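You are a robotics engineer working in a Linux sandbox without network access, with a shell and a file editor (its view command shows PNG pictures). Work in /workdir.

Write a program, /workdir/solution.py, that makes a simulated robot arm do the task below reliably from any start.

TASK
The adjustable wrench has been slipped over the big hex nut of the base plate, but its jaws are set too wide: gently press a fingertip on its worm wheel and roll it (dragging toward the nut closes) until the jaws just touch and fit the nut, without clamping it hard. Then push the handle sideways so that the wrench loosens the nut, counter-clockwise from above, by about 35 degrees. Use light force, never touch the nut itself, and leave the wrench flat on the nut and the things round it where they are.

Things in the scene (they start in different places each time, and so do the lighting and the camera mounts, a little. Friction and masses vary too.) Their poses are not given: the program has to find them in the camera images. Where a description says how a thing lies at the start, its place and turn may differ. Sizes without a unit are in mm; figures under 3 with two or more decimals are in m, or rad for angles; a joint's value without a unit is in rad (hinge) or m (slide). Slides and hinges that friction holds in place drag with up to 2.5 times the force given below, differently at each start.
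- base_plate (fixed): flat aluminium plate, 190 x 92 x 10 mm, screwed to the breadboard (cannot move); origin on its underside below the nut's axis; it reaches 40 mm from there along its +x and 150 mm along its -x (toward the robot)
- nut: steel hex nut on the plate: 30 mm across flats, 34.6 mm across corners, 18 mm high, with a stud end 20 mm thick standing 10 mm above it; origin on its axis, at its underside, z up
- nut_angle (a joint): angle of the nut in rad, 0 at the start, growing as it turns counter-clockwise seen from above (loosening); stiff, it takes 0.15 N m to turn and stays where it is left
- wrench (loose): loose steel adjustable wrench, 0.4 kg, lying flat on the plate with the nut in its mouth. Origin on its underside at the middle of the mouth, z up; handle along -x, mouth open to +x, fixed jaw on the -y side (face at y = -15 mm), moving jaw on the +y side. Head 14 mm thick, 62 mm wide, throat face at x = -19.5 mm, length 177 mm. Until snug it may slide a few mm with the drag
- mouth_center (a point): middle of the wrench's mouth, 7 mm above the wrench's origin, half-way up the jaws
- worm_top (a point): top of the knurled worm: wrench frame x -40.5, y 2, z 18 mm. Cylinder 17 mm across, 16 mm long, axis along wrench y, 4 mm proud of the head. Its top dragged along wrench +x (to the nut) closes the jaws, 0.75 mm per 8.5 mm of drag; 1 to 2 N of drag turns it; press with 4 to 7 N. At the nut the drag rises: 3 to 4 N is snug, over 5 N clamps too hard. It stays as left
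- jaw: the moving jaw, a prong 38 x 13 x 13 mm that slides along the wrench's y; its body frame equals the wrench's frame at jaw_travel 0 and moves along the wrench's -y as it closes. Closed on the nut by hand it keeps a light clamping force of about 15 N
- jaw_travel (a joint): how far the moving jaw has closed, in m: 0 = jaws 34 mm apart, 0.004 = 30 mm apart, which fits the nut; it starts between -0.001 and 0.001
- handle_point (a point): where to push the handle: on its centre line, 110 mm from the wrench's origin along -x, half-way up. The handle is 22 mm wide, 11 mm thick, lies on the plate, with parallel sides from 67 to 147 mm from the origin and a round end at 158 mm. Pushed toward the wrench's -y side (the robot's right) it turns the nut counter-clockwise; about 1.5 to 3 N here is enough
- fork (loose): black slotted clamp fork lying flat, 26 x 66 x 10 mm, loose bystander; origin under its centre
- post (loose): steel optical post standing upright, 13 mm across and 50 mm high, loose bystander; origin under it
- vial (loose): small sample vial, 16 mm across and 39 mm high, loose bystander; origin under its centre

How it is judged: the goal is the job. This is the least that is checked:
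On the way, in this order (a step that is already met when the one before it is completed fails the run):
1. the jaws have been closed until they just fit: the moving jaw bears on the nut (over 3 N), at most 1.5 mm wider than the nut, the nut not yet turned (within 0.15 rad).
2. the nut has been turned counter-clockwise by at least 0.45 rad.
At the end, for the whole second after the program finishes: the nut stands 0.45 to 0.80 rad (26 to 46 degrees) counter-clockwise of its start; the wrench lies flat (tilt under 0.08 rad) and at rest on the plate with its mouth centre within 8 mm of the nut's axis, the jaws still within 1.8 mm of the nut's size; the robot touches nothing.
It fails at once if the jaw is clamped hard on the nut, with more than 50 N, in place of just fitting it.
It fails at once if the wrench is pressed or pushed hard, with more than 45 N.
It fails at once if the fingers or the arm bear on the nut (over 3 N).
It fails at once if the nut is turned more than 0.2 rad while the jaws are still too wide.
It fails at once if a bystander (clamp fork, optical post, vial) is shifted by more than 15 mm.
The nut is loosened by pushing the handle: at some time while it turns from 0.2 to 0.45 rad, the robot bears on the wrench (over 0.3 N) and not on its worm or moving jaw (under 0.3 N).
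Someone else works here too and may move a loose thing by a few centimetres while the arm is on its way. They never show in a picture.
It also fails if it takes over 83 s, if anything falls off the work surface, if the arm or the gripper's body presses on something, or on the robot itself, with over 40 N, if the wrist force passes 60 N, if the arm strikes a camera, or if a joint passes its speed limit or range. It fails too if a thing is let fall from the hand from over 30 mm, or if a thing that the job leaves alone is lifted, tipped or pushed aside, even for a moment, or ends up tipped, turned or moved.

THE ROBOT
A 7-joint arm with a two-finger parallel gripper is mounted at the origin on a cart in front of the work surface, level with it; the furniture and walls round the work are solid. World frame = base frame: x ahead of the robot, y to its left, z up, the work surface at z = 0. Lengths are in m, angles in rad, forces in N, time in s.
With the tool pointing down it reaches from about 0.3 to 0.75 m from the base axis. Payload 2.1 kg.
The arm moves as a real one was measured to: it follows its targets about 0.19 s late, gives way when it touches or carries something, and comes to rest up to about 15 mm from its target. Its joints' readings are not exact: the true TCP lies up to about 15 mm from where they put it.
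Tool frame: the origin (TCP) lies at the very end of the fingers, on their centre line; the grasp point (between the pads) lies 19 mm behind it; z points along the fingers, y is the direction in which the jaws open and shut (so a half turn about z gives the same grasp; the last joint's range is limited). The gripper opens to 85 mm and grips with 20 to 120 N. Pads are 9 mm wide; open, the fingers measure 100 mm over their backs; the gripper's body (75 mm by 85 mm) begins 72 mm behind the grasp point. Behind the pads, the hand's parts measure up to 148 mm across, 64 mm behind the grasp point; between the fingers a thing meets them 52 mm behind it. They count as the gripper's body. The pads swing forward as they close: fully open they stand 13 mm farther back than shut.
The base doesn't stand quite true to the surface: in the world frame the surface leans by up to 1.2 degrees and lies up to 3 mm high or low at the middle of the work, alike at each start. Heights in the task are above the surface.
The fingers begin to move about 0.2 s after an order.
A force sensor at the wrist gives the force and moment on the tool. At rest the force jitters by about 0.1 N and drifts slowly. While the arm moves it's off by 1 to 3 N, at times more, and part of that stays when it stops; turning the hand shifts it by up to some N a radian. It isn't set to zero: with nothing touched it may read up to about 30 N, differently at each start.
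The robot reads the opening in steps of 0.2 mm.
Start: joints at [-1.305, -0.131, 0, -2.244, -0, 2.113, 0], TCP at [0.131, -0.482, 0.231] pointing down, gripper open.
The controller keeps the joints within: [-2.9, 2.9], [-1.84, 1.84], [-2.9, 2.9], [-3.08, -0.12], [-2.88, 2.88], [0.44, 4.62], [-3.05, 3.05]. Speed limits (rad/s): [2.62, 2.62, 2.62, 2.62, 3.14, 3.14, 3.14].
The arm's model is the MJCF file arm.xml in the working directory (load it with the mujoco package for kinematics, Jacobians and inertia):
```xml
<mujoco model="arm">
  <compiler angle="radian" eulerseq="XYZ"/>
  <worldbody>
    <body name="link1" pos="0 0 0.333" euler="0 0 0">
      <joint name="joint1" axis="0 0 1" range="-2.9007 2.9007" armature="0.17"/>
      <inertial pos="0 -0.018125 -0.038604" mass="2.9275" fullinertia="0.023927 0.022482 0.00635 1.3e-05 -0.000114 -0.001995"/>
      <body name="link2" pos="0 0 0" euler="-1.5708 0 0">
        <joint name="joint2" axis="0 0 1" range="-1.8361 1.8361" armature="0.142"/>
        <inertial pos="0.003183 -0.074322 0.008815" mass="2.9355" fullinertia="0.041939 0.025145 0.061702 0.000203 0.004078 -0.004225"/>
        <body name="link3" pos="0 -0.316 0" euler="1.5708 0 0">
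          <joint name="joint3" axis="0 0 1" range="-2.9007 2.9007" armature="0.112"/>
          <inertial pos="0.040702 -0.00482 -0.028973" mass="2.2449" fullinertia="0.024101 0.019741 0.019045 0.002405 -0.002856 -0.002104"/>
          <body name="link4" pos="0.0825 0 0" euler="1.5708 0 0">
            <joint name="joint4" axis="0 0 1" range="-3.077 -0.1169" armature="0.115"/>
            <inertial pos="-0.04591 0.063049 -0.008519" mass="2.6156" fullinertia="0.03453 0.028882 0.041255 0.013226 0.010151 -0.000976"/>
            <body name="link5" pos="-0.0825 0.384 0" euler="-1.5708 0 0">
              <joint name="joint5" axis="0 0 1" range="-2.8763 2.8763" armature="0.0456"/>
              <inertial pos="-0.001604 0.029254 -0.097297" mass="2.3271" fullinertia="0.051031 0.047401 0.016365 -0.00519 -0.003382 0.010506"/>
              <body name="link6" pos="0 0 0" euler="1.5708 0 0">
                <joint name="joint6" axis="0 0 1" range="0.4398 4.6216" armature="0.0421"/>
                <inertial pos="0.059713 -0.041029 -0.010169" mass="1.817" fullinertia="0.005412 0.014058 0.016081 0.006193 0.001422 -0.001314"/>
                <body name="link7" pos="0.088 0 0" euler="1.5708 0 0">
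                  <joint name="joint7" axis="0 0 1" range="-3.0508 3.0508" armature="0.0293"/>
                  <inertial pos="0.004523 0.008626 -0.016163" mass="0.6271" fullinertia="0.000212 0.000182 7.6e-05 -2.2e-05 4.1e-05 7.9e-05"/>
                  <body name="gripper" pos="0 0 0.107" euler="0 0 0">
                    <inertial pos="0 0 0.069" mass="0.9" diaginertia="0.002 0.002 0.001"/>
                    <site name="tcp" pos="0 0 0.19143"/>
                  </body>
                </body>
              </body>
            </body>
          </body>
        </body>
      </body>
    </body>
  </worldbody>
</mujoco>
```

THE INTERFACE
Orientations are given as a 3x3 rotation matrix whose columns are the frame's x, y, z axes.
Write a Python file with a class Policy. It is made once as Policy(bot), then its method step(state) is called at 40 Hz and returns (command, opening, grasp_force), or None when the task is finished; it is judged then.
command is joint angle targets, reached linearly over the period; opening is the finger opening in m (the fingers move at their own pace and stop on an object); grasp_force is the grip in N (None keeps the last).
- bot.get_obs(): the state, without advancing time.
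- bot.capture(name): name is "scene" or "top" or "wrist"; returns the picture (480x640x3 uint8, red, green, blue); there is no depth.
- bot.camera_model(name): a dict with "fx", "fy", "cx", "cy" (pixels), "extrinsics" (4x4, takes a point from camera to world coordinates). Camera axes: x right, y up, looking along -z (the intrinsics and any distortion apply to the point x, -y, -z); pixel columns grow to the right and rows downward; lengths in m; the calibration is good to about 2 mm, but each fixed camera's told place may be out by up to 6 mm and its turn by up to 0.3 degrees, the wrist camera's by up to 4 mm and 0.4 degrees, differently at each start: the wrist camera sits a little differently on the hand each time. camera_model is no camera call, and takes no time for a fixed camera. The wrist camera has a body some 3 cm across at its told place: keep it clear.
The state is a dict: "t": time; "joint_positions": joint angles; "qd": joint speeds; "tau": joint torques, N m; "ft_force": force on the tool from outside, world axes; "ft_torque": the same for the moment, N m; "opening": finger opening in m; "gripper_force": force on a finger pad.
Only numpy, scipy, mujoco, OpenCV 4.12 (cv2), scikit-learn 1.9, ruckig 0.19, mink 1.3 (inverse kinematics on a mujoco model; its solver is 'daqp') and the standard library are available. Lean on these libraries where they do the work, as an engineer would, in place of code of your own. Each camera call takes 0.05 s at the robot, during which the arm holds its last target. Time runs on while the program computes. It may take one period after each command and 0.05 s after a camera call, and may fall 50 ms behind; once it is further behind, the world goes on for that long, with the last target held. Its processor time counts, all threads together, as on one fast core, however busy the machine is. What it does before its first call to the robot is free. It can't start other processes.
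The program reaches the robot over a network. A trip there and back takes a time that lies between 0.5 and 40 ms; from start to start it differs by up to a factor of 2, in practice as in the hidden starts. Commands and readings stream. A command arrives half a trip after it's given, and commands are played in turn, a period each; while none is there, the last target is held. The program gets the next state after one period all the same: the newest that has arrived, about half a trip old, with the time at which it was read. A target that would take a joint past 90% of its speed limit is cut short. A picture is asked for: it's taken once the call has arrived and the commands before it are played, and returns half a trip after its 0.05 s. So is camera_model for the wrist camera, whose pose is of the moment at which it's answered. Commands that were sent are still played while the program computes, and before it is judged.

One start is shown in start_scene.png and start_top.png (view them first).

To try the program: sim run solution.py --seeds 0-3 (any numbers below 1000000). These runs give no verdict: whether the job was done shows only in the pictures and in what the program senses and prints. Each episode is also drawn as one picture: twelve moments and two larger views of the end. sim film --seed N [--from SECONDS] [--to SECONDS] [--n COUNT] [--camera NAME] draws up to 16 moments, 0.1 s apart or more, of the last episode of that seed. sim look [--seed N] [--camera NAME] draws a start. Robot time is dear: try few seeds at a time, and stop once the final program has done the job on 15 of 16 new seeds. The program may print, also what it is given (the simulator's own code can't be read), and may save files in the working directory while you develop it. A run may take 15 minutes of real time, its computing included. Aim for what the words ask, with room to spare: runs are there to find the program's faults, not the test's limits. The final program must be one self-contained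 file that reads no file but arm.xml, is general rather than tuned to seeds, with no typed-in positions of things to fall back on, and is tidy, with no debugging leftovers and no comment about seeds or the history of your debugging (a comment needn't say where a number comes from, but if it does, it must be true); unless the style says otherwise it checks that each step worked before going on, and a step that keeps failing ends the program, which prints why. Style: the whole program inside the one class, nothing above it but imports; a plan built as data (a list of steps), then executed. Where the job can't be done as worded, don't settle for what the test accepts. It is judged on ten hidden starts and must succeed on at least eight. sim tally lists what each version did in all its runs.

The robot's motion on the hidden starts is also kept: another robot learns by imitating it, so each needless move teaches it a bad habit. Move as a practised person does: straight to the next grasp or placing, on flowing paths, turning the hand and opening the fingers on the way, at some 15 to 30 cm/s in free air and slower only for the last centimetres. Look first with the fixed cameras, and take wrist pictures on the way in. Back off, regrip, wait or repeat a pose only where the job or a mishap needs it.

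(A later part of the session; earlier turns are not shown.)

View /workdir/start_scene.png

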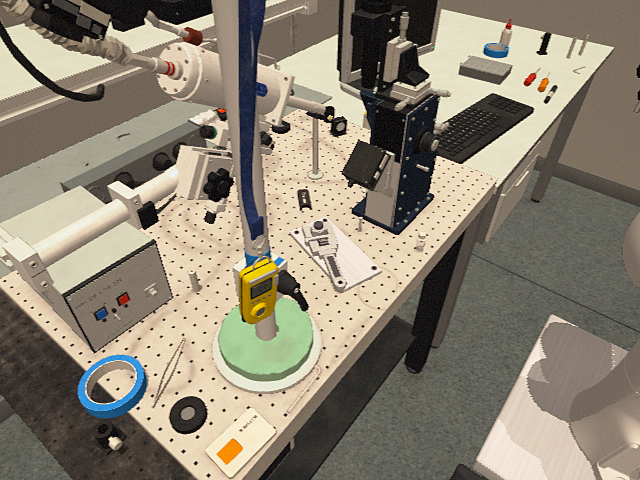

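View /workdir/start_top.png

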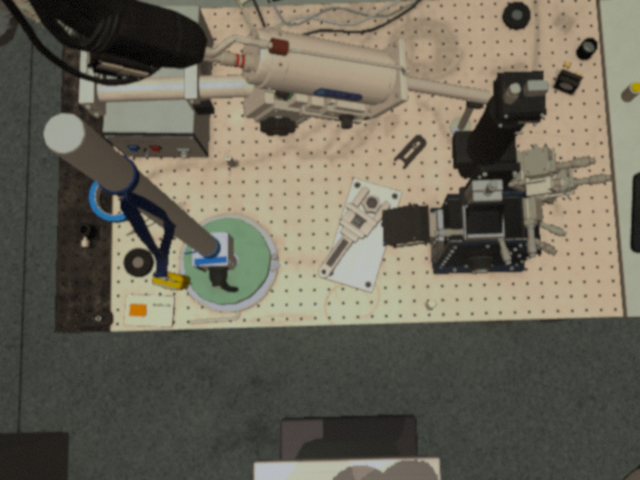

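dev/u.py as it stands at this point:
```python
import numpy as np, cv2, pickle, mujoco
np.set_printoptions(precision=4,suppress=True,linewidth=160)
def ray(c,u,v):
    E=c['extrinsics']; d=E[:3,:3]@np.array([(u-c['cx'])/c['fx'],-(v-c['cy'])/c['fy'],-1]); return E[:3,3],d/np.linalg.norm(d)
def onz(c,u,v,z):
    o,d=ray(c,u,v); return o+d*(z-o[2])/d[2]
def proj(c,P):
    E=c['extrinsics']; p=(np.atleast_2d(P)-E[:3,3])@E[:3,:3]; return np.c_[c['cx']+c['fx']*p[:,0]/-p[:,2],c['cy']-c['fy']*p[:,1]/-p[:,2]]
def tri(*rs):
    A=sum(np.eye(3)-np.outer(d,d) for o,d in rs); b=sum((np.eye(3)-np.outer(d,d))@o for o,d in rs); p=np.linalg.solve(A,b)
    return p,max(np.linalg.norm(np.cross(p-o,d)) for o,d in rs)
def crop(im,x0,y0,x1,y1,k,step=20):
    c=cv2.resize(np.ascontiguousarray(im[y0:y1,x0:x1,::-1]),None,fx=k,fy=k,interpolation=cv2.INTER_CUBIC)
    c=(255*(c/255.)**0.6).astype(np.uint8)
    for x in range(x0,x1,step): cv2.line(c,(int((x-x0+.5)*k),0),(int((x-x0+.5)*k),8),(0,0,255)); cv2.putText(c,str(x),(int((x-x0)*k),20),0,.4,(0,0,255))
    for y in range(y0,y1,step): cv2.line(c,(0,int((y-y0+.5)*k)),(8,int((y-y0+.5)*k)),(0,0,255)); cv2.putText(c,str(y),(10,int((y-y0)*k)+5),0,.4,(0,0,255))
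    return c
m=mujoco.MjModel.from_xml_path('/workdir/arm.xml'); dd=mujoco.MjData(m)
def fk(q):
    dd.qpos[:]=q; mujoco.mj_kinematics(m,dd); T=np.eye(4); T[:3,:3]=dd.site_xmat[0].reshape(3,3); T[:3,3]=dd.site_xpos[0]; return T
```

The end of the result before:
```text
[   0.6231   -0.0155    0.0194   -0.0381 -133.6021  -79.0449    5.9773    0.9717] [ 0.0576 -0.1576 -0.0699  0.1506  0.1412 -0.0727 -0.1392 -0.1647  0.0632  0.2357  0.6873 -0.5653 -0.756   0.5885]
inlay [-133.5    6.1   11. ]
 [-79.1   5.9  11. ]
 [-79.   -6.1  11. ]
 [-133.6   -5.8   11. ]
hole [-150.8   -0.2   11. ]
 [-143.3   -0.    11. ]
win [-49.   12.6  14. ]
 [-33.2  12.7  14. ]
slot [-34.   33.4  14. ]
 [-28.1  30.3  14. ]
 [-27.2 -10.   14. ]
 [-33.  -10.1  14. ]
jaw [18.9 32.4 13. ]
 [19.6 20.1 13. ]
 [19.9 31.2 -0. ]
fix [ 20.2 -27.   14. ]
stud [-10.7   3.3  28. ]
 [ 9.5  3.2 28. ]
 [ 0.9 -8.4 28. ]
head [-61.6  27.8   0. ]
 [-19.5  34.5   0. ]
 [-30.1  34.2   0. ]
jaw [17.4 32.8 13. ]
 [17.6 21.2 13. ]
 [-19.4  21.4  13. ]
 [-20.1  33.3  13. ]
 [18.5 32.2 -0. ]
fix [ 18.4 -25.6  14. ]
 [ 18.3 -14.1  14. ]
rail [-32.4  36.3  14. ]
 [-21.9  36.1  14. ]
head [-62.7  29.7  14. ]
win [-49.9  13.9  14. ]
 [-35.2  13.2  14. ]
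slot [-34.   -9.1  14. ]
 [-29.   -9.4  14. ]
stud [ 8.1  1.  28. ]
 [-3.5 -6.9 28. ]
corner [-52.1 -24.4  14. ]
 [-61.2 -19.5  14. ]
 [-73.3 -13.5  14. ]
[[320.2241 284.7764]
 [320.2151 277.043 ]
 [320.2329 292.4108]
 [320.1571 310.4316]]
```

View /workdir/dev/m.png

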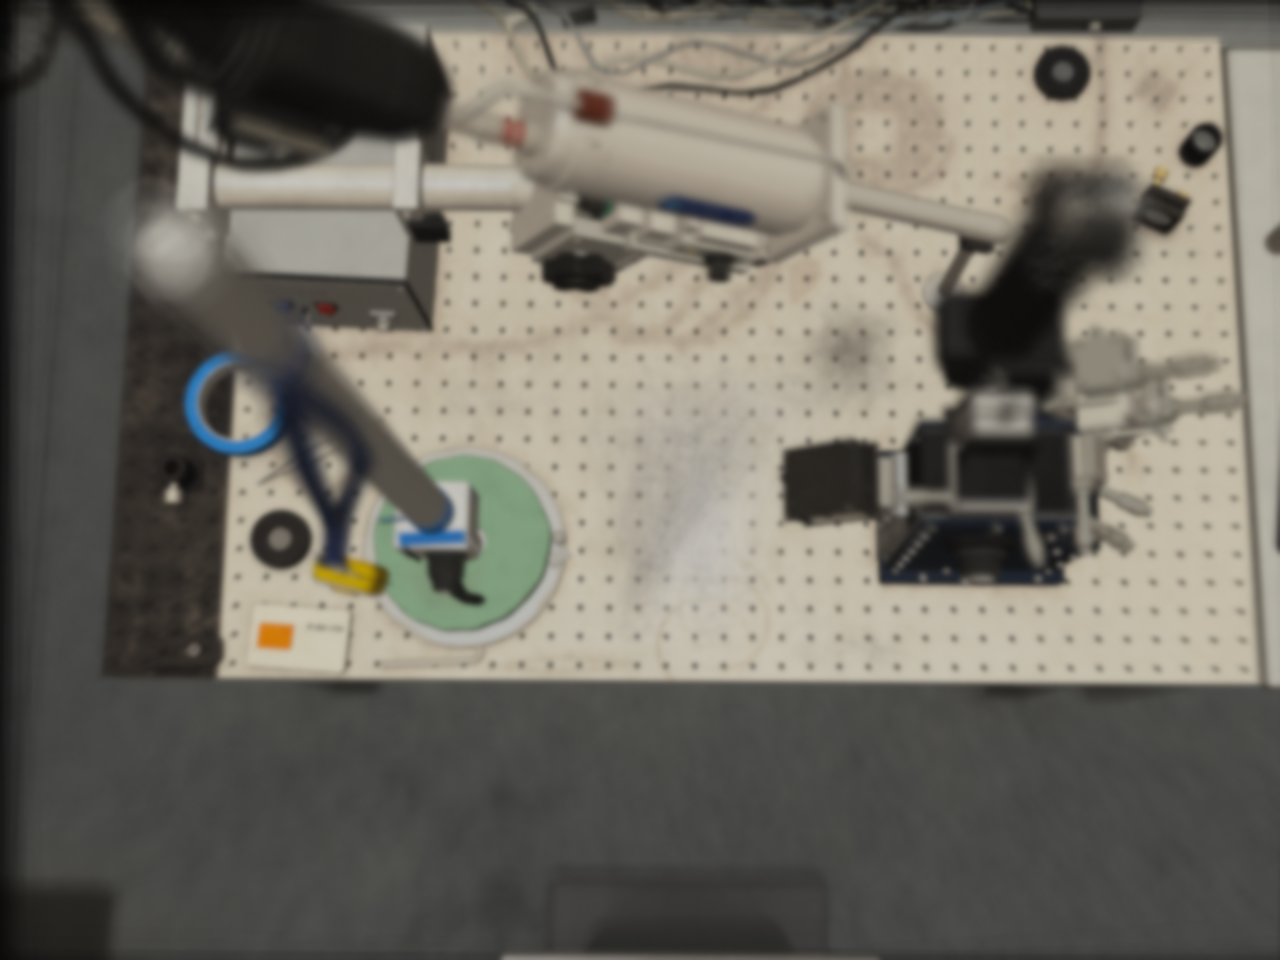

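```bash
cd /workdir; cat > solution.py <<'E'
from collections import deque

import cv2
import mink
import mujoco
import numpy as np
import ruckig
from scipy.ndimage import gaussian_filter1d, map_coordinates
from scipy.optimize import least_squares
from scipy.spatial.transform import Rotation


class Policy:
    """Rolls an adjustable wrench snug with the shut fingertips, then pushes its handle round.

    A hand pose is (x, y, z, yaw, lean) of the TCP, the wrench's pose (x, y, z, yaw) of its origin.
    Each step of the plan is a generator that yields one joint command per period.
    """

    class Failure(Exception):
        """A step did not work."""

    DT = 0.025
    GRIP = 40.0

    # The wrench, in its own frame, and the nut.
    PLATE_TOP = 0.010
    WORM_TOP = np.array([-0.0405, 0.002, 0.018])
    DRAG_PER_TRAVEL = 8.5 / 0.75
    FIT_TRAVEL = 0.004
    JAW_INNER, JAW_OUTER, JAW_BOTTOM, JAW_TOP = 0.019, 0.032, 0.0005, 0.0135
    HANDLE_X, HANDLE_SIDE, HANDLE_TOP = -0.110, 0.011, 0.011
    INLAY_BACK, INLAY_FRONT, INLAY_SIDE = -0.1335, -0.079, 0.006
    HOLE_X, HOLE_RADIUS = -0.147, 0.0038
    STUD_RADIUS, STUD_TOP = 0.010, 0.028

    # The shut fingertips: half sizes along the tool's x and y.
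    TIP_HALF = np.array([0.0045, 0.0075])

    # The lane between the fixed furniture: its entrance, the least y of the gripper's axis at
    # the height of the stage's overhang, and the greatest y of the wrist beside the pole.
    ENTRANCE = np.array([0.35, 0.02, 0.16])
    OVERHANG_Z, BODY_MIN_Y = 0.165, -0.012
    WRIST_RISE, WRIST_MAX_Y = 0.30, 0.035

    # The arm's servo: joint and flange impedance, delay, and the joints' sliding friction.
    JOINT_K = np.diag([40.0, 30, 50, 25, 35, 25, 10])
    JOINT_D = np.diag([4.0, 6, 5, 5, 3, 2, 1])
    FLANGE_K = np.diag([400.0, 400, 400, 15, 15, 15])
    FLANGE_D = np.diag([37.0, 37, 37, 2, 2, 2])
    DELAY = 0.125
    FRICTION = np.array([0.7, 1.1, 0.0, 0.9, 1.1, 0.6, 0.38])
    FRICTION_BIAS = np.array([0.2, -1.1, 0.0, -0.1, 0.0, 0.2, 0.0])

    # The job.
    PRESS = 5.5
    SNUG_DRAG = 3.2
    HALF_STROKE = 0.0065
    HOP = 0.004
    TURN = np.radians(35)

    def __init__(self, bot):
        self.bot = bot
        cv2.setNumThreads(1)
        self.model = mujoco.MjModel.from_xml_path("arm.xml")
        self.sensed = mujoco.MjData(self.model)
        self.ik = mink.Configuration(self.model)
        self.tcp_task = mink.FrameTask("tcp", "site", position_cost=1.0, orientation_cost=0.5)
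        self.elbow_task = mink.PostureTask(self.model, cost=[0, 0, 0.3, 0, 0, 0, 0])
        self.elbow_task.set_target(np.zeros(7))
        self.planner = ruckig.Ruckig(5, self.DT)
        self.path_in, self.path_out = ruckig.InputParameter(5), ruckig.OutputParameter(5)
        self.path_in.synchronization = ruckig.Synchronization.Phase

        self.state = self.tcp = self.tool = self.pose = None
        self.joint_speed, self.slip, self.trim = np.zeros((3, 7))
        self.sent = deque(maxlen=12)
        self.forces = deque(maxlen=6)
        self.force_zero = np.zeros(3)
        self.wrist_camera = self.mount = None
        self.wrench = self.travel = self.snug_yaw = None

        self.plan = [
            ("find the wrench", self.find_wrench),
            ("reach the worm", self.reach_worm),
            ("close the jaws", self.close_jaws),
            ("turn the nut", self.turn_nut),
        ]
        self.commands = self.execute()

    def step(self, state):
        self.sense(state)
        command = next(self.commands, None)
        return None if command is None else (command, 0.0, self.GRIP)

    def execute(self):
        self.ik.update(self.state["joint_positions"])
        self.pose = np.r_[self.tcp, np.arctan2(-self.tool[1, 1], -self.tool[0, 1]), 0.0]
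        for name, action in self.plan:
            try:
                yield from action()
            except self.Failure as failure:
                print(f"Stopped, could not {name}: {failure}")
                yield from self.move(self.pose + [0, 0, 0.02, 0, 0], 0.08)
                return

    # ---------------------------------------------------------------- the steps

    def find_wrench(self):
        self.wrist_camera = self.bot.camera_model("wrist")
        self.mount = np.linalg.inv(self.hand_frame()) @ self.wrist_camera["extrinsics"]
        view = self.grey(self.bot.capture("top")), self.bot.camera_model("top")
        middle_of_reach = np.array([0.55, 0.0, self.PLATE_TOP])
        self.wrench = self.search(view, middle_of_reach, 0.2, np.radians(np.arange(-75, 60, 2.5)))
        if self.wrench is None:
            raise self.Failure("it is not in the top camera's picture")
        yield self.servo()

    def reach_worm(self):
        above = self.over_worm(0.055)
        yield from self.move(np.r_[self.ENTRANCE, 0.7 * above[3], 0.0], 0.27, blend=0.10)
        yield from self.move(above, 0.25, blend=0.012)
        view = self.wrist_view(calibrate=True)
        found = self.search(view, self.wrench[:3], 0.05, self.wrench[3] + np.radians([-6, -3, 0, 3, 6]))
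        if found is None:
            raise self.Failure("the wrench is not in the wrist camera's picture")
        self.wrench = self.fit(view, found, reaches=(8, 4, 2))
        yield from self.move(self.over_worm(0.010), 0.12)
        yield from self.hold(0.1)
        self.inspect()

    def close_jaws(self):
        for _ in range(8):
            yield from self.move(self.over_worm(self.HOP), 0.05, blend=0.001)
            yield from self.touch_worm()
            snug = yield from self.roll_worm()
            self.inspect()
            yield from self.move(self.pose + [0, 0, self.HOP + 0.001, 0, 0], 0.05, blend=0.001)
            if snug:
                return
        raise self.Failure("the jaws do not come to fit the nut")

    def turn_nut(self):
        self.snug_yaw = self.wrench[3]
        yaw = self.pose[3]
        yield from self.move(self.pose + [0, 0, 0.008, 0, 0], 0.1, blend=0.006)
        yield from self.move(self.beside_handle(self.wrench, yaw, 0.008, 0.026), 0.18, blend=0.012)
        yield from self.move(self.beside_handle(self.wrench, yaw, 0.006, 0.005), 0.08, blend=0.003)
        for turn in np.linspace(0, self.TURN, 8)[1:]:
            target = self.beside_handle(self.wrench + [0, 0, 0, turn], yaw, 0.0, 0.005)
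            yield from self.move(target, 0.035, blend=0.005 if turn < self.TURN else 0.0)
        yield from self.hold(0.2)
        self.wrench = self.wrench + [0, 0, 0, self.TURN]
        yield from self.move(self.beside_handle(self.wrench, yaw, 0.006, 0.015), 0.1, blend=0.005)
        yield from self.move(self.beside_handle(self.wrench, yaw, 0.006, 0.04), 0.15)
        self.wrist_view()

    # ---------------------------------------------------------------- work on the wrench

    def touch_worm(self):
        """Lowers the fingertips until they bear on the worm."""
        self.force_zero = np.mean(self.forces, axis=0)
        for command in self.move(self.over_worm(-0.010), 0.014):
            yield command
            if self.force()[2] > 2.0:
                self.pose[2] = self.tcp[2]
                self.halt()
                return
        raise self.Failure("the fingertips do not meet the worm")

    def roll_worm(self):
        """Drags the worm toward the nut for one stroke; returns whether the drag rose to snug."""
        worm = self.on_wrench(self.wrench, self.WORM_TOP)
        along = -self.orientation(self.pose)[:, 1]
        up = np.cross(along, [-np.sin(self.wrench[3]), np.cos(self.wrench[3]), 0.0])
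        press, speed = self.PRESS, 0.0
        for tick in range(200):
            force = self.force()
            if tick > 10 and -force @ along > self.SNUG_DRAG:
                self.pose[:3] += along * ((self.tcp - self.pose[:3]) @ along)
                return True
            if (self.tcp - worm) @ along > self.HALF_STROKE - speed * self.DELAY:
                return False
            press += 1.5 * (self.PRESS - force @ up) * self.DT
            speed = min(0.008, speed + 0.05 * self.DT)
            self.pose[:3] += along * speed * self.DT
            yield self.servo(-press * up)
        return False

    def inspect(self):
        view = self.wrist_view()
        self.wrench = self.fit(view, self.wrench, reaches=(8, 3, 2))
        self.travel = self.jaw_travel(view)

    def over_worm(self, height):
        """The hand's pose at a height above the start of a stroke."""
        spot = self.on_wrench(self.wrench, self.WORM_TOP - [self.HALF_STROKE, 0, 0])
        lean = self.lean_at(spot)
        lowest_edge = self.TIP_HALF[0] * np.clip(lean / 0.08, -1, 1)
        offset = [-self.HALF_STROKE, -lowest_edge, height]
        return np.r_[self.on_wrench(self.wrench, self.WORM_TOP + offset), self.wrench[3], lean]

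    def beside_handle(self, wrench, yaw, gap, height):
        """The hand's pose with the fingertips a gap away from the handle's left side."""
        skew = wrench[3] - yaw
        side = self.HANDLE_SIDE + self.TIP_HALF @ np.abs([np.cos(skew), np.sin(skew)]) + gap
        spot = self.on_wrench(wrench, [self.HANDLE_X, side, 0.0])
        return np.r_[spot + [0, 0, height], yaw, self.lean_at(spot)]

    def lean_at(self, spot):
        """The least sideways lean that keeps the gripper off the stage and the wrist off the pole."""
        least = np.arctan2(self.BODY_MIN_Y - spot[1], self.OVERHANG_Z - spot[2])
        most = np.arctan2(self.WRIST_MAX_Y - spot[1], self.WRIST_RISE)
        return max(least, min(0.0, most))

    @staticmethod
    def on_wrench(wrench, points):
        cos, sin = np.cos(wrench[3]), np.sin(wrench[3])
        return wrench[:3] + np.asarray(points) @ np.array([[cos, sin, 0], [-sin, cos, 0], [0, 0, 1]])

    # ---------------------------------------------------------------- motion

    def sense(self, state):
        self.state = state
        self.forces.append(state["ft_force"])
        self.sensed.qpos[:] = state["joint_positions"]
        mujoco.mj_kinematics(self.model, self.sensed)
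        site = self.sensed.site("tcp")
        self.tcp, self.tool = site.xpos.copy(), site.xmat.reshape(3, 3).copy()

    def force(self):
        return (self.forces[-1] + self.forces[-2]) / 2 - self.force_zero

    def hand_frame(self):
        return np.block([[self.tool, self.tcp[:, None]], [np.array([0, 0, 0, 1.0])]])

    @staticmethod
    def orientation(pose):
        """Tool down with the camera on its left, turned by the yaw, its top leant toward +y."""
        down = np.array([[0, -1, 0], [-1, 0, 0], [0, 0, -1.0]])
        return Rotation.from_euler("zx", [pose[3], -pose[4]]).as_matrix() @ down

    def move(self, target, speed, blend=0.0):
        """Heads smoothly for a pose; with a blend, hands over that far from it without stopping."""
        scale = np.array([1, 1, 1, 4, 4])
        self.path_in.current_position = self.pose
        self.path_in.target_position = target
        self.path_in.max_velocity = speed * scale
        self.path_in.max_acceleration = 0.5 * scale
        self.path_in.max_jerk = 4.0 * scale
        while True:
            result = self.planner.update(self.path_in, self.path_out)
            self.path_out.pass_to_input(self.path_in)
            self.pose = np.array(self.path_out.new_position)
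            yield self.servo()
            if result != ruckig.Result.Working or np.linalg.norm((target - self.pose)[:3]) < blend:
                return

    def halt(self):
        self.path_in.current_velocity = self.path_in.current_acceleration = np.zeros(5)
        self.joint_speed = None

    def hold(self, seconds):
        for _ in range(round(seconds / self.DT)):
            yield self.servo()

    def servo(self, push=None):
        """The joint command that makes the soft arm follow self.pose and exert the force `push`."""
        before = self.ik.q
        turn = mink.SO3.from_matrix(self.orientation(self.pose))
        self.tcp_task.set_target(mink.SE3.from_rotation_and_translation(turn, self.pose[:3]))
        for _ in range(2):
            change = mink.solve_ik(self.ik, [self.tcp_task, self.elbow_task], 1.0, "daqp", 1e-9)
            self.ik.integrate_inplace(change, 1.0)
        joints = self.ik.q
        if self.joint_speed is None:
            before, self.joint_speed = joints, np.zeros(7)
            self.sent.clear()
        speed = (joints - before) / self.DT
        acceleration = np.clip((speed - self.joint_speed) / self.DT, -3.0, 3.0)
        self.joint_speed = speed
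        self.slip = np.clip(self.slip + np.clip((joints - before) / 0.0003, -0.7, 0.7), -1, 1)

        data = self.ik.data
        flange, tip, inertia = np.zeros((6, 7)), np.zeros((6, 7)), np.zeros(7)
        mujoco.mj_forward(self.model, data)
        mujoco.mj_jacBody(self.model, data, flange[:3], flange[3:], self.model.body("gripper").id)
        mujoco.mj_jacSite(self.model, data, tip[:3], tip[3:], self.model.site("tcp").id)
        mujoco.mj_mulM(self.model, data, inertia, acceleration)
        stiffness = self.JOINT_K + flange.T @ self.FLANGE_K @ flange
        damping = self.JOINT_D + flange.T @ self.FLANGE_D @ flange

        # The trim slowly takes up the tool's remaining error, except along a push.
        self.sent.append(np.r_[self.state["t"], joints])
        times, *history = np.transpose(self.sent)
        due = [np.interp(self.state["t"] - self.DELAY, times, joint) for joint in history]
        error = tip @ (due - self.state["joint_positions"])
        error[:3] = np.clip(error[:3], -0.004, 0.004)
        torque = inertia + damping @ speed + self.FRICTION_BIAS + 0.9 * self.FRICTION * self.slip
        if push is not None:
            error[:3] -= push * (push @ error[:3]) / (push @ push)
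            torque += tip[:3].T @ push
        correction = np.linalg.pinv(tip) @ error
        self.trim = np.clip(self.trim + 2.0 * correction * self.DT, -0.04, 0.04)
        return joints + self.trim + 0.3 * correction + np.linalg.solve(stiffness, torque)

    # ---------------------------------------------------------------- vision

    @staticmethod
    def grey(picture):
        return cv2.cvtColor(picture.astype(np.float32), cv2.COLOR_RGB2GRAY) + 8.0

    @staticmethod
    def project(camera, points):
        frame = camera["extrinsics"]
        local = (points - frame[:3, 3]) @ frame[:3, :3]
        plane = local[..., :2] / -local[..., 2:]
        return plane * [camera["fx"], -camera["fy"]] + [camera["cx"], camera["cy"]]

    @staticmethod
    def sample(image, pixels):
        return map_coordinates(image, [pixels[..., 1], pixels[..., 0]], order=1, mode="nearest")

    def wrist_view(self, calibrate=False):
        image = self.grey(self.bot.capture("wrist"))
        self.sense(self.bot.get_obs())
        if calibrate:
            self.calibrate_mount(image)
        return image, {**self.wrist_camera, "extrinsics": self.hand_frame() @ self.mount}

    def calibrate_mount(self, image):
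        """Shifts the wrist camera's place so that the dark seam between the pads ends where it is seen."""
        camera = {**self.wrist_camera, "extrinsics": self.mount}
        end = np.array([-self.TIP_HALF[0], 0.0, 0.0])
        expected = self.project(camera, end)
        left, top = np.round(expected).astype(int) - 18
        patch = image[top:top + 50, left:left + 37]
        profile = np.log(patch[32:]).mean(axis=0)
        valley = np.minimum(profile[:-10], profile[10:]) - gaussian_filter1d(profile, 1.5)[5:-5]
        column = 5 + np.argmax(valley)
        if valley.max() < 0.3:
            raise self.Failure("the shut fingertips are not in the wrist camera's picture")
        seam = patch[:, column - 1:column + 2].mean(axis=1)
        dark = np.median(seam[32:])
        row = 32 - np.argmax(seam[32::-1] > 1.7 * dark)
        across = patch[row + 3:row + 10, column - 5:column + 6].mean(axis=0)
        weights = np.maximum(min(across[0], across[-1]) - across, 1e-6)
        seen = np.array([left + column + np.average(np.arange(-5, 6), weights=weights), top + row + 0.3])
        depth = (self.mount[:3, 3] - end) @ self.mount[:3, 2]
        self.mount[:3, 3] -= self.mount[:3, :2] @ ((seen - expected) / [camera["fx"], -camera["fy"]] * depth)

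    def search(self, view, centre, reach, yaws):
        """The wrench's rough pose near a place, from its pattern of dark marks, or None."""
        image, camera = view
        image, cell = np.log(image), 0.002
        x, y = np.meshgrid(np.arange(-80, 11) * cell, np.arange(-9, 10) * cell)
        pattern = 1.0 * ((x > self.INLAY_BACK) & (x < self.INLAY_FRONT) & (abs(y) < self.INLAY_SIDE))
        pattern += 1.5 * (np.hypot(x - self.HOLE_X, y) < self.HOLE_RADIUS)
        pattern += 0.8 * (np.hypot(x - self.WORM_TOP[0], y) < 0.010)
        pattern += 0.8 * (np.hypot(x, y) < self.STUD_RADIUS)
        pattern = cv2.GaussianBlur(pattern.astype(np.float32), (0, 0), 1.0)
        margin = round(reach / cell)
        size = pattern.shape[1] + 2 * margin, pattern.shape[0] + 2 * margin
        corners = np.float32([[0, 0], [1, 0], [1, 1], [0, 1]]) * np.float32(size)
        flat = np.c_[(corners - margin) * cell + [x[0, 0], y[0, 0]], np.full(4, self.HANDLE_TOP)]
        best, found = 0.45, None
        for yaw in yaws:
            frame = np.r_[centre, yaw]
            pixels = np.float32(self.project(camera, self.on_wrench(frame, flat)))
            plan = cv2.warpPerspective(image, cv2.getPerspectiveTransform(pixels, corners), size,
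                                       borderMode=cv2.BORDER_REPLICATE)
            marks = np.minimum(cv2.morphologyEx(plan, cv2.MORPH_BLACKHAT, np.ones((13, 13))), 0.8)
            _, score, _, place = cv2.minMaxLoc(cv2.matchTemplate(marks, pattern, cv2.TM_CCOEFF_NORMED))
            if score > best:
                shift = np.r_[(np.array(place) - margin) * cell, 0.0]
                best, found = score, np.r_[self.on_wrench(frame, shift), yaw]
        self.dbg = best
        return found

    def outline(self):
        """Points on the rims of the handle's dark inlay and hole, and their outward normals."""
        rim = [(x, side * self.INLAY_SIDE, 0, side) for side in (-1, 1)
               for x in np.linspace(self.INLAY_BACK + 0.002, self.INLAY_FRONT - 0.002, 20)]
        rim += [(x, y, side, 0) for x, side in ((self.INLAY_BACK, -1), (self.INLAY_FRONT, 1))
                for y in np.linspace(-0.0045, 0.0045, 10)]
        rim += [(self.HOLE_X + self.HOLE_RADIUS * np.cos(a), self.HOLE_RADIUS * np.sin(a), np.cos(a), np.sin(a))
                for a in np.linspace(0, 2 * np.pi, 20, endpoint=False)]
        rim = np.array(rim)
        return np.insert(rim[:, :2], 2, self.HANDLE_TOP, axis=1), np.insert(rim[:, 2:], 2, 0.0, axis=1)

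    def fit(self, view, guess, reaches):
        """Refines the wrench's pose on the handle's edges, sought within shrinking reaches in pixels."""
        image, camera = view
        points, normals = self.outline()
        wrench = guess
        for reach in reaches:
            pixels = self.project(camera, self.on_wrench(wrench, points))
            tangents = np.cross(normals, [0, 0, 1e-4])
            outward = (self.project(camera, self.on_wrench(wrench, points + tangents)) - pixels) @ [[0, -1], [1, 0]]
            outward /= np.linalg.norm(outward, axis=1, keepdims=True)
            offsets = np.arange(-reach - 1, reach + 1.01, 0.125)
            profiles = self.sample(image, pixels[:, None] + offsets[:, None] * outward[:, None])
            slopes = gaussian_filter1d(profiles, 6, order=1, mode="nearest")
            slopes /= gaussian_filter1d(profiles, 6, mode="nearest")
            edges = pixels + offsets[slopes.argmax(axis=1), None] * outward
            clear = slopes.max(axis=1) > 0.01

            def misfit(pose):
                gaps = np.sum((self.project(camera, self.on_wrench(pose, points)) - edges) * outward, axis=1)
                return np.r_[gaps[clear] + pose[4], (pose[2] - guess[2]) / 0.02, 2 * pose[4]]

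            result = least_squares(misfit, np.r_[wrench, 0.0], loss="soft_l1", f_scale=0.1 * reach,
                                   x_scale=[1e-3, 1e-3, 3e-3, 1e-2, 1], max_nfev=12, ftol=1e-3)
            wrench = result.x[:4]
        self.dbg = np.sum(abs(result.fun) < 0.8), result.x[4]
        if np.sum(abs(result.fun) < 0.8) < 0.5 * len(points):
            raise self.Failure("the wrist camera does not show the handle clearly")
        return wrench

    def jaw_travel(self, view):
        """How far the moving jaw has closed, from where its three long edges are seen."""
        image, camera = view
        travels = np.arange(-0.003, 0.0065, 0.00005)
        x, travel = np.meshgrid(np.linspace(-0.017, 0.017, 35), travels, indexing="ij")
        score = 0.0
        self.dbg = []
        for y, z in ((self.JAW_OUTER, self.JAW_BOTTOM), (self.JAW_OUTER, self.JAW_TOP), (self.JAW_INNER, self.JAW_TOP)):
            edge = np.stack([x, y - travel, np.full_like(x, z)], axis=-1)
            shade = np.log(self.sample(image, self.project(camera, self.on_wrench(self.wrench, edge))))
            slope = abs(gaussian_filter1d(gaussian_filter1d(shade, 7, order=1), 2, axis=0))
            score += np.log1p(slope / 0.003).mean(axis=0)
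            self.dbg.append(travels[np.log1p(slope / 0.003).mean(axis=0).argmax()] * 1e3)
        return travels[np.argmax(score)]
E
cat > dev/t1.py <<'E'
import sys,time; sys.path[:0]=['dev','.']
from u import *
from solution import Policy
P=Policy(None)
ims,T=pickle.load(open('dev/tops.pkl','rb'));o=[]
for im in ims:
  t=time.process_time();w=P.search((P.grey(im),T),np.array([.55,0,.01]),.2,np.radians(np.arange(-75,60,2.5)));t=time.process_time()-t
  P.wrench=w;o.append(np.r_[w[[0,1,3]],P.dbg,t,P.over_worm(0)[[0,1,4]],P.beside_handle(w,w[3],.008,0)[[0,1,4]],P.beside_handle(w+[0,0,0,.61],w[3],0,0)[[0,1,4]]])
o=np.array(o);print(o.min(0),o.mean(0),o.max(0),sep='\n')
log,pics=pickle.load(open('dev/ex1.pkl','rb'))
w0=np.r_[o[0,:2],.01,o[0,2]];print(w0)
for p in pics:
  v=(P.grey(p['wrist'][0]),p['wrist'][1]);t=time.process_time()
  w=P.search(v,w0[:3],.05,w0[3]+np.radians([-6,-3,0,3,6]));s=P.dbg
  P.wrist_camera=v[1];P.mount=np.linalg.inv(fk(p['st']['joint_positions']))@v[1]['extrinsics'];P.calibrate_mount(v[0])
  try: P.wrench=P.fit(v,w,(8,4,2));d=P.dbg;print(w,round(s,2),P.wrench,np.array(d),round(P.jaw_travel(v)*1e3,2),np.array(P.dbg),P.mount[:3,3],round(time.process_time()-t,3))
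  except Exception as e: print(w,s,P.dbg,e)
E
python dev/t1.py
```

```text
[ 0.5472 -0.0661 -0.6981  0.6524  0.0616  0.5023 -0.0378 -0.1142  0.447   0.0067 -0.1672  0.4373 -0.0636  0.    ]
[ 0.5991 -0.0056 -0.3282  0.8428  0.0639  0.5562  0.0108  0.0137  0.5055  0.0504 -0.0655  0.4915 -0.0175  0.0769]
[0.6436 0.0776 0.2182 0.918  0.069  0.6009 0.0738 0.1615 0.5533 0.0856 0.     0.5346 0.0144 0.3216]
[ 0.6217 -0.0091  0.01   -0.0436]
[ 0.6281 -0.0258  0.01   -0.096 ] 0.58 [ 0.6229 -0.0142  0.0217 -0.0313] [71.     -0.4604] 0.4 [ 1.25 -2.3  -0.35] [-0.0759  0.0018 -0.1709] 0.017
[ 0.6217 -0.0151  0.01    0.0087] 0.55 [ 0.6234 -0.0152  0.0205 -0.0377] [82.     -0.3496] -0.4 [ 0.85 -0.65 -0.85] [-0.0774  0.0019 -0.1705] 0.015
[ 0.6299 -0.028   0.01   -0.096 ] 0.51 [ 0.6246 -0.038  -0.0175 -0.0395] [41.      1.1034] -1.5 [-1.65  0.05  2.55] [-0.0774  0.0018 -0.1704] 0.018
None 0.45 0.45 'NoneType' object is not subscriptable
[ 0.6197 -0.0093  0.01    0.0611] 0.57 [ 0.6232 -0.015   0.02   -0.036 ] [82.    -0.286] 0.1 [ 0.8  -0.6   5.45] [-0.0774  0.0019 -0.1705] 0.014
[ 0.6301 -0.026   0.01   -0.096 ] 0.5429302453994751 (np.int64(37), np.float64(0.5765623801334201)) the wrist camera does not show the handle clearly
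[ 0.6299 -0.028   0.01   -0.096 ] 0.57 [ 0.628  -0.0326 -0.0087 -0.0423] [40.      0.8025] -0.15 [-0.6   5.25  2.7 ] [-0.0774  0.0019 -0.1705] 0.017
[ 0.6259 -0.0276  0.01   -0.096 ] 0.65 [ 0.6231 -0.0152  0.0202 -0.0359] [82.     -0.3263] 0.4 [ 0.8  -0.55 -2.25] [-0.0774  0.0019 -0.1705] 0.015
[ 0.6231 -0.0212  0.01   -0.0436] 0.62 [ 0.6231 -0.0154  0.0198 -0.0374] [82.     -0.2838] -0.05 [ 0.65 -0.8   5.2 ] [-0.0774  0.0019 -0.1705] 0.013
[ 0.6337 -0.0304  0.01   -0.096 ] 0.49 [ 0.6392 -0.0184  0.0174 -0.0457] [40.     -0.0306] -1.15 [-0.3   3.45 -2.15] [-0.0774  0.0019 -0.1705] 0.014
[ 0.6197 -0.0152  0.01    0.0087] 0.54 [ 0.6232 -0.0148  0.0201 -0.0342] [81.     -0.3041] 1.05 [ 1.2  -0.35 -0.55] [-0.0774  0.0019 -0.1704] 0.014
```

```bash
cd /workdir; python - <<'E'
s=open('solution.py').read()
s=s.replace('''        middle_of_reach = np.array([0.55, 0.0, self.PLATE_TOP])
        self.wrench = self.search(view, middle_of_reach, 0.2, np.radians(np.arange(-75, 60, 2.5)))
''','''        frames = [np.array([self.MID_REACH, 0, self.PLATE_TOP, yaw]) for yaw in np.arange(-1.3, 1.0, 0.04)]
        self.wrench = self.search(view, frames, reach=0.2, up_to=0.02)
''').replace('''        found = self.search(view, self.wrench[:3], 0.05, self.wrench[3] + np.radians([-6, -3, 0, 3, 6]))
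''','''        frames = [self.wrench + [0, 0, z, yaw] for z in (-0.012, 0, 0.012) for yaw in np.linspace(-0.12, 0.12, 5)]
        found = self.search(view, frames, reach=0.05, up_to=self.INLAY_FRONT + 0.005)
''').replace('''    def search(self, view, centre, reach, yaws):
        """The wrench's rough pose near a place, from its pattern of dark marks, or None."""''','''    def search(self, view, frames, reach, up_to):
        """The wrench's rough pose within reach of one of the trial frames, or None.

        It is known by its dark marks, taken from the handle's end up to a given x.
        """''').replace("np.arange(-80, 11) * cell","np.arange(-0.16, up_to, cell)").replace('''        for yaw in yaws:
            frame = np.r_[centre, yaw]
''','''        for frame in frames:
''').replace("shift), yaw]","shift), frame[3]]").replace("    GRIP = 40.0\n","    GRIP = 40.0\n    MID_REACH = 0.55\n")
open('solution.py','w').write(s)
s=open('dev/t1.py').read()
s=s.replace("np.array([.55,0,.01]),.2,np.radians(np.arange(-75,60,2.5)))","[np.array([.55,0,.01,a]) for a in np.arange(-1.3,1,.04)],.2,.02)").replace("w0[:3],.05,w0[3]+np.radians([-6,-3,0,3,6]))","[w0+[0,0,z,a] for z in (-.012,0,.012) for a in np.linspace(-.12,.12,5)],.05,-.074)")
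open('dev/t1.py','w').write(s)
E
python dev/t1.py
cat > dev/tail.py <<'E'

import pickle, sys, time
Base=Policy
class Spy:
    def __init__(s,bot,o): s.b=bot; s.o=o
    def get_obs(s): return s.b.get_obs()
    def camera_model(s,n): return s.b.camera_model(n)
    def capture(s,n):
        im=s.b.capture(n); s.o.last=im; return im
class Policy(Base):
    def __init__(s,bot):
        super().__init__(Spy(bot,s)); s.L=[]; s.V=[]; s.who=''
    def servo(s,*a,**k):
        f=sys._getframe(1); n=[]
        while f and f.f_code.co_name!='execute': n.append(f.f_code.co_name); f=f.f_back
        s.who='/'.join(n[::-1]); return super().servo(*a,**k)
    def wrist_view(s,*a,**k):
        v=super().wrist_view(*a,**k); s.V.append(dict(t=s.state['t'],im=s.last,cam=v[1],tcp=s.tcp,tool=s.tool,mount=s.mount.copy(),guess=s.wrench)); return v
    def fit(s,*a,**k):
        w=super().fit(*a,**k); s.V[-1]['w']=w; return w
    def jaw_travel(s,*a,**k):
        w=super().jaw_travel(*a,**k); s.V[-1]['travel']=w; return w
    def step(s,st):
        r=super().step(st)
        s.L.append(dict(st=st,q=None if r is None else r[0],pose=s.pose.copy(),tcp=s.tcp,tool=s.tool,zero=s.force_zero,w=s.wrench,who=s.who,trim=s.trim))
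        if r is None:
            n='log_%d.pkl'%(time.time()*1e3%1e9); pickle.dump((s.L,s.V),open(n,'wb')); print('LOG',n)
        return r
E
cat > dev/go.sh <<'E'
cd /workdir; cat solution.py dev/tail.py > dev/dbg.py; sim run dev/dbg.py --seeds $1 | tee dev/out.txt | grep -v -e LOG -e printed:
awk '/^seed [0-9]+:/{s=$2+0} /LOG/{system("mv "$2" dev/s"s".pkl")}' dev/out.txt
E
cat > dev/show.py <<'E'
import sys; sys.path[:0]=['dev','.']
from u import *
from scipy.spatial.transform import Rotation as Ro
from solution import Policy as P
L,V=pickle.load(open(f'dev/s{sys.argv[1]}.pkl','rb'))
for v in V: print('%.2f'%v['t'],v.get('w'),v.get('travel'),v['mount'][:3,3])
t0,t1,k=map(float,sys.argv[2:5])
for l in L[::int(k)]:
  if t0<=l['st']['t']<=t1:
    w=l['w'];R=Ro.from_euler('z',w[3]).as_matrix();o=P.on_wrench(w,P.WORM_TOP)
    f=lambda a:' '.join('%6.1f'%x for x in a)
    print('%5.2f'%l['st']['t'],f((l['tcp']-o)@R*1e3),'| e',f((l['pose'][:3]-l['tcp'])@R*1e3),'| F',f((l['st']['ft_force']-(l['zero'] if l['zero'].any() else L[0]['st']['ft_force']))@R),'| r',f(Ro.from_matrix(l['tool']@P.orientation(l['pose']).T).as_rotvec(degrees=True)@R),l['who'][-22:])
E
bash dev/go.sh 0; python dev/show.py 0 0 99 4
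```

```text
[ 0.5472 -0.0662 -0.7     0.6525  0.0625  0.5023 -0.0378 -0.1143  0.4469  0.0064 -0.1673  0.4373 -0.0641  0.    ]
[ 0.5991 -0.0057 -0.3287  0.8423  0.0646  0.5562  0.0107  0.0141  0.5057  0.0503 -0.0652  0.4917 -0.0175  0.0767]
[0.6458 0.0778 0.22   0.9101 0.0665 0.6029 0.0738 0.162  0.5534 0.0857 0.     0.5345 0.0145 0.324 ]
[ 0.6219 -0.0074  0.01   -0.02  ]
[ 0.6238 -0.0054  0.022   0.04  ] 0.83 [ 0.6229 -0.0141  0.0218 -0.0315] [71.     -0.4521] 0.4 [ 1.25 -2.3  -0.4 ] [-0.0759  0.0018 -0.1709] 0.017
[ 0.6196 -0.0194  0.01   -0.02  ] 0.93 [ 0.6234 -0.0152  0.0205 -0.0377] [82.     -0.3507] -0.4 [ 0.85 -0.65 -0.85] [-0.0774  0.0019 -0.1705] 0.014
[ 0.6238 -0.0115  0.022  -0.02  ] 0.92 [ 0.6232 -0.0153  0.0198 -0.0376] [82.     -0.2793] 0.25 [ 0.7  -0.85 -0.95] [-0.0774  0.0018 -0.1704] 0.013
None 0.45 0.45 'NoneType' object is not subscriptable
[ 0.6238 -0.0115  0.022  -0.02  ] 0.91 [ 0.6232 -0.0149  0.0201 -0.036 ] [82.     -0.2836] 0.1 [ 0.85 -0.55  5.5 ] [-0.0774  0.0019 -0.1705] 0.013
[ 0.6135 -0.0253 -0.002  -0.02  ] 0.89 [ 0.6232 -0.0146  0.02   -0.0351] [81.     -0.2588] -0.15 [ 1.   -0.45 -0.75] [-0.0774  0.0019 -0.1705] 0.014
[ 0.6258 -0.0115  0.022  -0.02  ] 0.91 [ 0.6232 -0.0151  0.0201 -0.0379] [82.     -0.2963] -0.2 [ 0.65 -0.75  5.1 ] [-0.0774  0.0019 -0.1705] 0.014
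[ 0.6115 -0.0252 -0.002  -0.02  ] 0.9 [ 0.6231 -0.0152  0.0202 -0.0354] [81.     -0.3195] 0.45 [ 0.85 -0.5  -2.2 ] [-0.0774  0.0019 -0.1705] 0.014
[ 0.6238 -0.0115  0.022  -0.02  ] 0.91 [ 0.6231 -0.0154  0.0199 -0.0375] [82.     -0.2879] -0.05 [ 0.65 -0.8   5.2 ] [-0.0774  0.0019 -0.1705] 0.013
[ 0.6238 -0.0115  0.022  -0.02  ] 0.92 [ 0.6235 -0.0153  0.0201 -0.0396] [82.     -0.2815] 0.5 [ 0.75 -0.85 -1.2 ] [-0.0774  0.0019 -0.1705] 0.013
[ 0.6196 -0.0194  0.01   -0.02  ] 0.92 [ 0.6232 -0.0148  0.0201 -0.0341] [81.     -0.2986] 1.1 [ 1.2  -0.35 -0.55] [-0.0774  0.0019 -0.1704] 0.013
seed 0: ran (7.67 s, 0.07 s of it while the program computed)
  peaks (forces smoothed over 0.04 s; joint_speed as a share of its limit): {'wrist_N': 1.14, 'joint_speed': 0.37}
    Stopped, could not close the jaws: the fingertips do not meet the worm
seed 0 drawn, picture: /workdir/pics/film_3_0.png
1 run
3.37 [ 0.6256 -0.0134  0.0152 -0.0305] None [-0.0774  0.0019 -0.1705]
4.18 [ 0.6351 -0.0028  0.0391 -0.0296] 0.004050000000000018 [-0.0774  0.0019 -0.1705]
 0.00 -440.3 -486.9  203.9 | e    0.0    0.0    0.0 | F    0.0    0.0    0.0 | r   -0.1   -0.0    0.0 find_wrench
 0.25 -440.3 -486.9  203.9 | e    0.3    0.7   -0.1 | F   -0.1   -0.1   -0.0 | r   -0.1   -0.0    0.0 reach_worm/move
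 0.35 -440.0 -486.7  203.9 | e    1.8    4.9   -0.7 | F   -0.2   -0.1    0.4 | r   -0.1   -0.0    0.2 reach_worm/move
 0.45 -438.3 -482.8  203.5 | e    3.9   10.4   -1.6 | F   -0.1   -0.8    0.4 | r   -0.0   -0.0    0.6 reach_worm/move
 0.55 -434.4 -473.5  202.4 | e    6.1   15.7   -2.6 | F   -0.5   -0.4   -1.2 | r   -0.0   -0.0    0.8 reach_worm/move
 0.65 -428.7 -459.7  200.6 | e    8.4   21.4   -3.6 | F   -0.7    0.5    0.1 | r   -0.0   -0.0    1.0 reach_worm/move
 0.75 -421.1 -441.6  198.2 | e   10.8   27.7   -4.6 | F   -2.1   -1.8    0.9 | r   -0.0   -0.0    1.2 reach_worm/move
 0.85 -411.5 -418.8  194.9 | e   12.3   32.0   -5.2 | F   -0.1   -2.0    0.3 | r   -0.0   -0.0    1.3 reach_worm/move
 0.95 -400.3 -392.6  191.1 | e   12.3   32.9   -5.3 | F   -0.7   -1.2   -0.9 | r    0.0    0.0    1.3 reach_worm/move
 1.05 -388.9 -365.8  187.3 | e   12.2   33.4   -5.3 | F   -0.1    0.2    0.4 | r    0.0    0.0    1.3 reach_worm/move
 1.15 -378.1 -338.9  183.4 | e   12.5   33.7   -5.3 | F    0.7    0.1   -0.0 | r    0.0    0.0    1.3 reach_worm/move
 1.25 -367.4 -311.9  179.5 | e   13.0   33.9   -5.2 | F   -0.5    0.1   -0.0 | r    0.0    0.0    1.2 reach_worm/move
 1.35 -356.5 -284.9  175.5 | e   13.4   34.2   -5.1 | F   -0.7    1.2   -1.8 | r   -0.0   -0.0    1.2 reach_worm/move
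 1.45 -345.5 -257.9  171.6 | e   13.5   34.4   -5.0 | F   -0.1   -1.4   -0.1 | r   -0.1   -0.1    1.2 reach_worm/move
 1.55 -334.5 -230.7  167.6 | e   13.7   34.5   -5.0 | F   -0.3    0.9    0.3 | r   -0.1   -0.1    1.1 reach_worm/move
 1.65 -323.7 -203.4  163.7 | e   14.1   34.4   -4.9 | F    0.3    0.9    1.4 | r   -0.1   -0.1    1.1 reach_worm/move
 1.75 -313.2 -176.1  160.0 | e   14.8   34.3   -5.1 | F   -0.0    1.0   -0.4 | r   -0.0   -0.1    1.1 reach_worm/move
 1.85 -302.3 -148.9  156.5 | e   15.1   34.4   -5.4 | F    0.8   -0.3   -0.7 | r   -0.0   -0.1    1.1 reach_worm/move
 1.95 -291.1 -121.9  152.9 | e   15.1   34.6   -5.7 | F    1.6   -0.1   -0.6 | r   -0.0   -0.1    1.1 reach_worm/move
 2.05 -279.8  -94.9  149.1 | e   15.0   34.7   -5.7 | F    1.8    0.3    0.6 | r   -0.0   -0.2    1.0 reach_worm/move
 2.15 -268.9  -67.7  144.5 | e   16.4   33.1   -6.2 | F   -0.8    0.9   -0.8 | r   -0.0   -0.2    0.7 reach_worm/move
 2.25 -257.4  -41.4  140.0 | e   21.5   27.8   -8.5 | F    0.1    0.6    1.4 | r   -0.0   -0.2    0.2 reach_worm/move
 2.35 -241.9  -19.1  134.2 | e   27.7   21.7   -9.5 | F   -0.7    1.0   -0.7 | r   -0.0   -0.2    0.1 reach_worm/move
 2.45 -221.0   -2.1  128.5 | e   31.4   15.9  -10.7 | F   -0.9    1.7   -0.5 | r    0.0   -0.3    0.1 reach_worm/move
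 2.55 -196.4    9.9  123.0 | e   31.6   10.1  -12.1 | F   -0.3    0.7    0.0 | r    0.0   -0.4    0.1 reach_worm/move
 2.65 -171.6   17.3  116.6 | e   31.8    3.9  -12.6 | F    0.5    0.6    0.4 | r    0.0   -0.4    0.1 reach_worm/move
 2.75 -147.1   20.2  109.1 | e   32.4   -1.2  -11.9 | F    0.7    1.6   -1.4 | r    0.0   -0.3    0.1 reach_worm/move
 2.85 -122.6   19.8  100.7 | e   32.9   -3.5  -10.4 | F    0.4   -0.8    0.8 | r    0.0   -0.1    0.0 reach_worm/move
 2.95  -97.7   18.0   92.0 | e   32.7   -4.5   -8.6 | F    0.8    0.3    0.6 | r   -0.0    0.0   -0.0 reach_worm/move
 3.05  -72.6   15.6   83.5 | e   29.2   -4.9   -7.0 | F   -0.0   -0.9    1.2 | r   -0.0    0.1    0.0 reach_worm/move
 3.15  -49.2   12.5   75.3 | e   22.4   -4.7   -5.6 | F    1.3    0.3   -0.5 | r   -0.0    0.1    0.1 reach_worm/move
 3.25  -31.3    9.0   67.2 | e   16.2   -4.2   -4.5 | F    1.0   -0.3    0.3 | r   -0.0    0.2    0.1 reach_worm/move
 3.42  -17.5    8.3   49.6 | e    5.0   -1.1    1.6 | F   -0.2   -0.3    0.1 | r   -0.0    0.4   -0.0 reach_worm/move
 3.52  -13.1    5.8   44.4 | e    2.8   -0.0   -0.8 | F    0.8    0.2   -0.7 | r   -0.0    0.6    0.0 reach_worm/move
 3.62  -11.4    5.3   39.9 | e    2.1   -0.9   -7.3 | F   -0.2    0.1   -0.1 | r   -0.0    0.5    0.1 reach_worm/move
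 3.72  -10.2    5.1   31.8 | e    1.7   -2.1  -10.6 | F   -0.2   -0.1    0.5 | r   -0.0    0.4    0.2 reach_worm/move
 3.82   -9.1    4.2   20.9 | e    1.5   -2.6   -7.6 | F    1.2    0.3   -0.4 | r   -0.0    0.3    0.3 reach_worm/move
 3.92   -8.5    2.6   11.7 | e    1.8   -2.3   -1.5 | F    0.4    0.2   -1.6 | r   -0.0    0.2    0.3 reach_worm/move
 4.02   -8.1    0.7    7.6 | e    1.6   -0.7    2.4 | F   -0.3    0.5   -0.6 | r   -0.0    0.2    0.1 reach_worm/hold
 4.12  -16.2  -11.2  -16.0 | e    0.6    0.4    2.1 | F    0.4   -0.2   -0.1 | r   -0.0    0.1    0.0 close_jaws/move
 4.28  -15.9  -11.2  -15.7 | e    0.9    1.2    3.1 | F    0.2    0.2   -0.2 | r   -0.0    0.1    0.0 close_jaws/move
 4.38  -15.1  -11.0  -15.1 | e    2.3    3.7    6.9 | F   -0.7   -0.0   -0.7 | r   -0.0   -0.0    0.0 close_jaws/move
 4.48  -12.7   -9.2  -11.8 | e    2.5    4.9    8.6 | F   -0.0    0.2   -0.8 | r   -0.0   -0.1    0.1 close_jaws/move
 4.58   -9.9   -5.9   -6.5 | e    2.2    4.5    8.1 | F    0.4   -0.1   -0.4 | r   -0.0   -0.1    0.1 close_jaws/move
 4.68   -7.4   -2.5   -1.1 | e    0.9    2.4    5.0 | F   -0.5   -0.9    0.7 | r   -0.0   -0.1    0.1 e_jaws/touch_worm/move
 4.78   -6.0   -0.1    2.7 | e   -0.5    0.0    0.4 | F   -0.0    0.3    0.5 | r   -0.0   -0.1    0.1 e_jaws/touch_worm/move
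 4.88   -6.1    0.1    2.8 | e   -0.4   -0.2   -1.2 | F    0.2   -0.2    0.4 | r   -0.0   -0.0    0.1 e_jaws/touch_worm/move
 4.98   -6.5    0.1    2.1 | e   -0.0   -0.1   -1.9 | F   -0.1    0.1   -0.0 | r   -0.0    0.1    0.0 e_jaws/touch_worm/move
 5.08   -6.8    0.1    1.3 | e    0.3   -0.1   -2.4 | F   -0.2    0.0   -0.1 | r   -0.0    0.1    0.0 e_jaws/touch_worm/move
 5.18   -7.0    0.1    0.0 | e    0.5   -0.1   -2.6 | F   -0.2   -0.3   -0.1 | r   -0.0    0.1    0.0 e_jaws/touch_worm/move
 5.28   -7.2    0.1   -1.5 | e    0.7   -0.1   -2.4 | F    0.0   -0.1    0.1 | r   -0.0    0.1    0.0 e_jaws/touch_worm/move
 5.38   -7.3    0.1   -3.3 | e    0.7   -0.1   -2.1 | F   -0.2    0.3    0.2 | r   -0.0    0.1    0.0 e_jaws/touch_worm/move
 5.48   -7.2    0.1   -4.9 | e    0.7   -0.1   -1.9 | F   -0.3   -0.2    0.2 | r   -0.0    0.1    0.0 e_jaws/touch_worm/move
 5.58   -7.1    0.1   -6.4 | e    0.6   -0.1   -1.8 | F   -0.3    0.0    0.3 | r   -0.0    0.1    0.0 e_jaws/touch_worm/move
 5.68   -7.0    0.1   -7.8 | e    0.5   -0.1   -1.7 | F    0.1    0.3    0.6 | r   -0.0    0.1    0.0 e_jaws/touch_worm/move
 5.78   -6.9    0.1   -9.2 | e    0.4   -0.1   -0.8 | F   -0.1   -0.3    0.4 | r   -0.0    0.0    0.0 e_jaws/touch_worm/move
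 5.88   -6.8    0.1  -10.0 | e    0.3   -0.1    0.6 | F   -0.2    0.1    0.1 | r   -0.0    0.0    0.0 move
 5.98   -6.8    0.1  -10.0 | e    0.3   -0.1    4.9 | F   -0.2    0.2    0.1 | r   -0.0    0.0    0.0 move
 6.08   -6.3    0.1   -7.8 | e   -0.2   -0.1    9.8 | F   -0.1    0.6   -0.9 | r   -0.0   -0.1    0.0 move
 6.18   -5.8    0.1   -1.5 | e   -0.7   -0.1    9.5 | F   -0.5   -0.0    0.6 | r   -0.0   -0.1    0.0 move
 6.28   -5.5    0.1    5.6 | e   -1.0   -0.1    4.3 | F   -1.1   -0.1    0.7 | r   -0.0   -0.1    0.0 move
```

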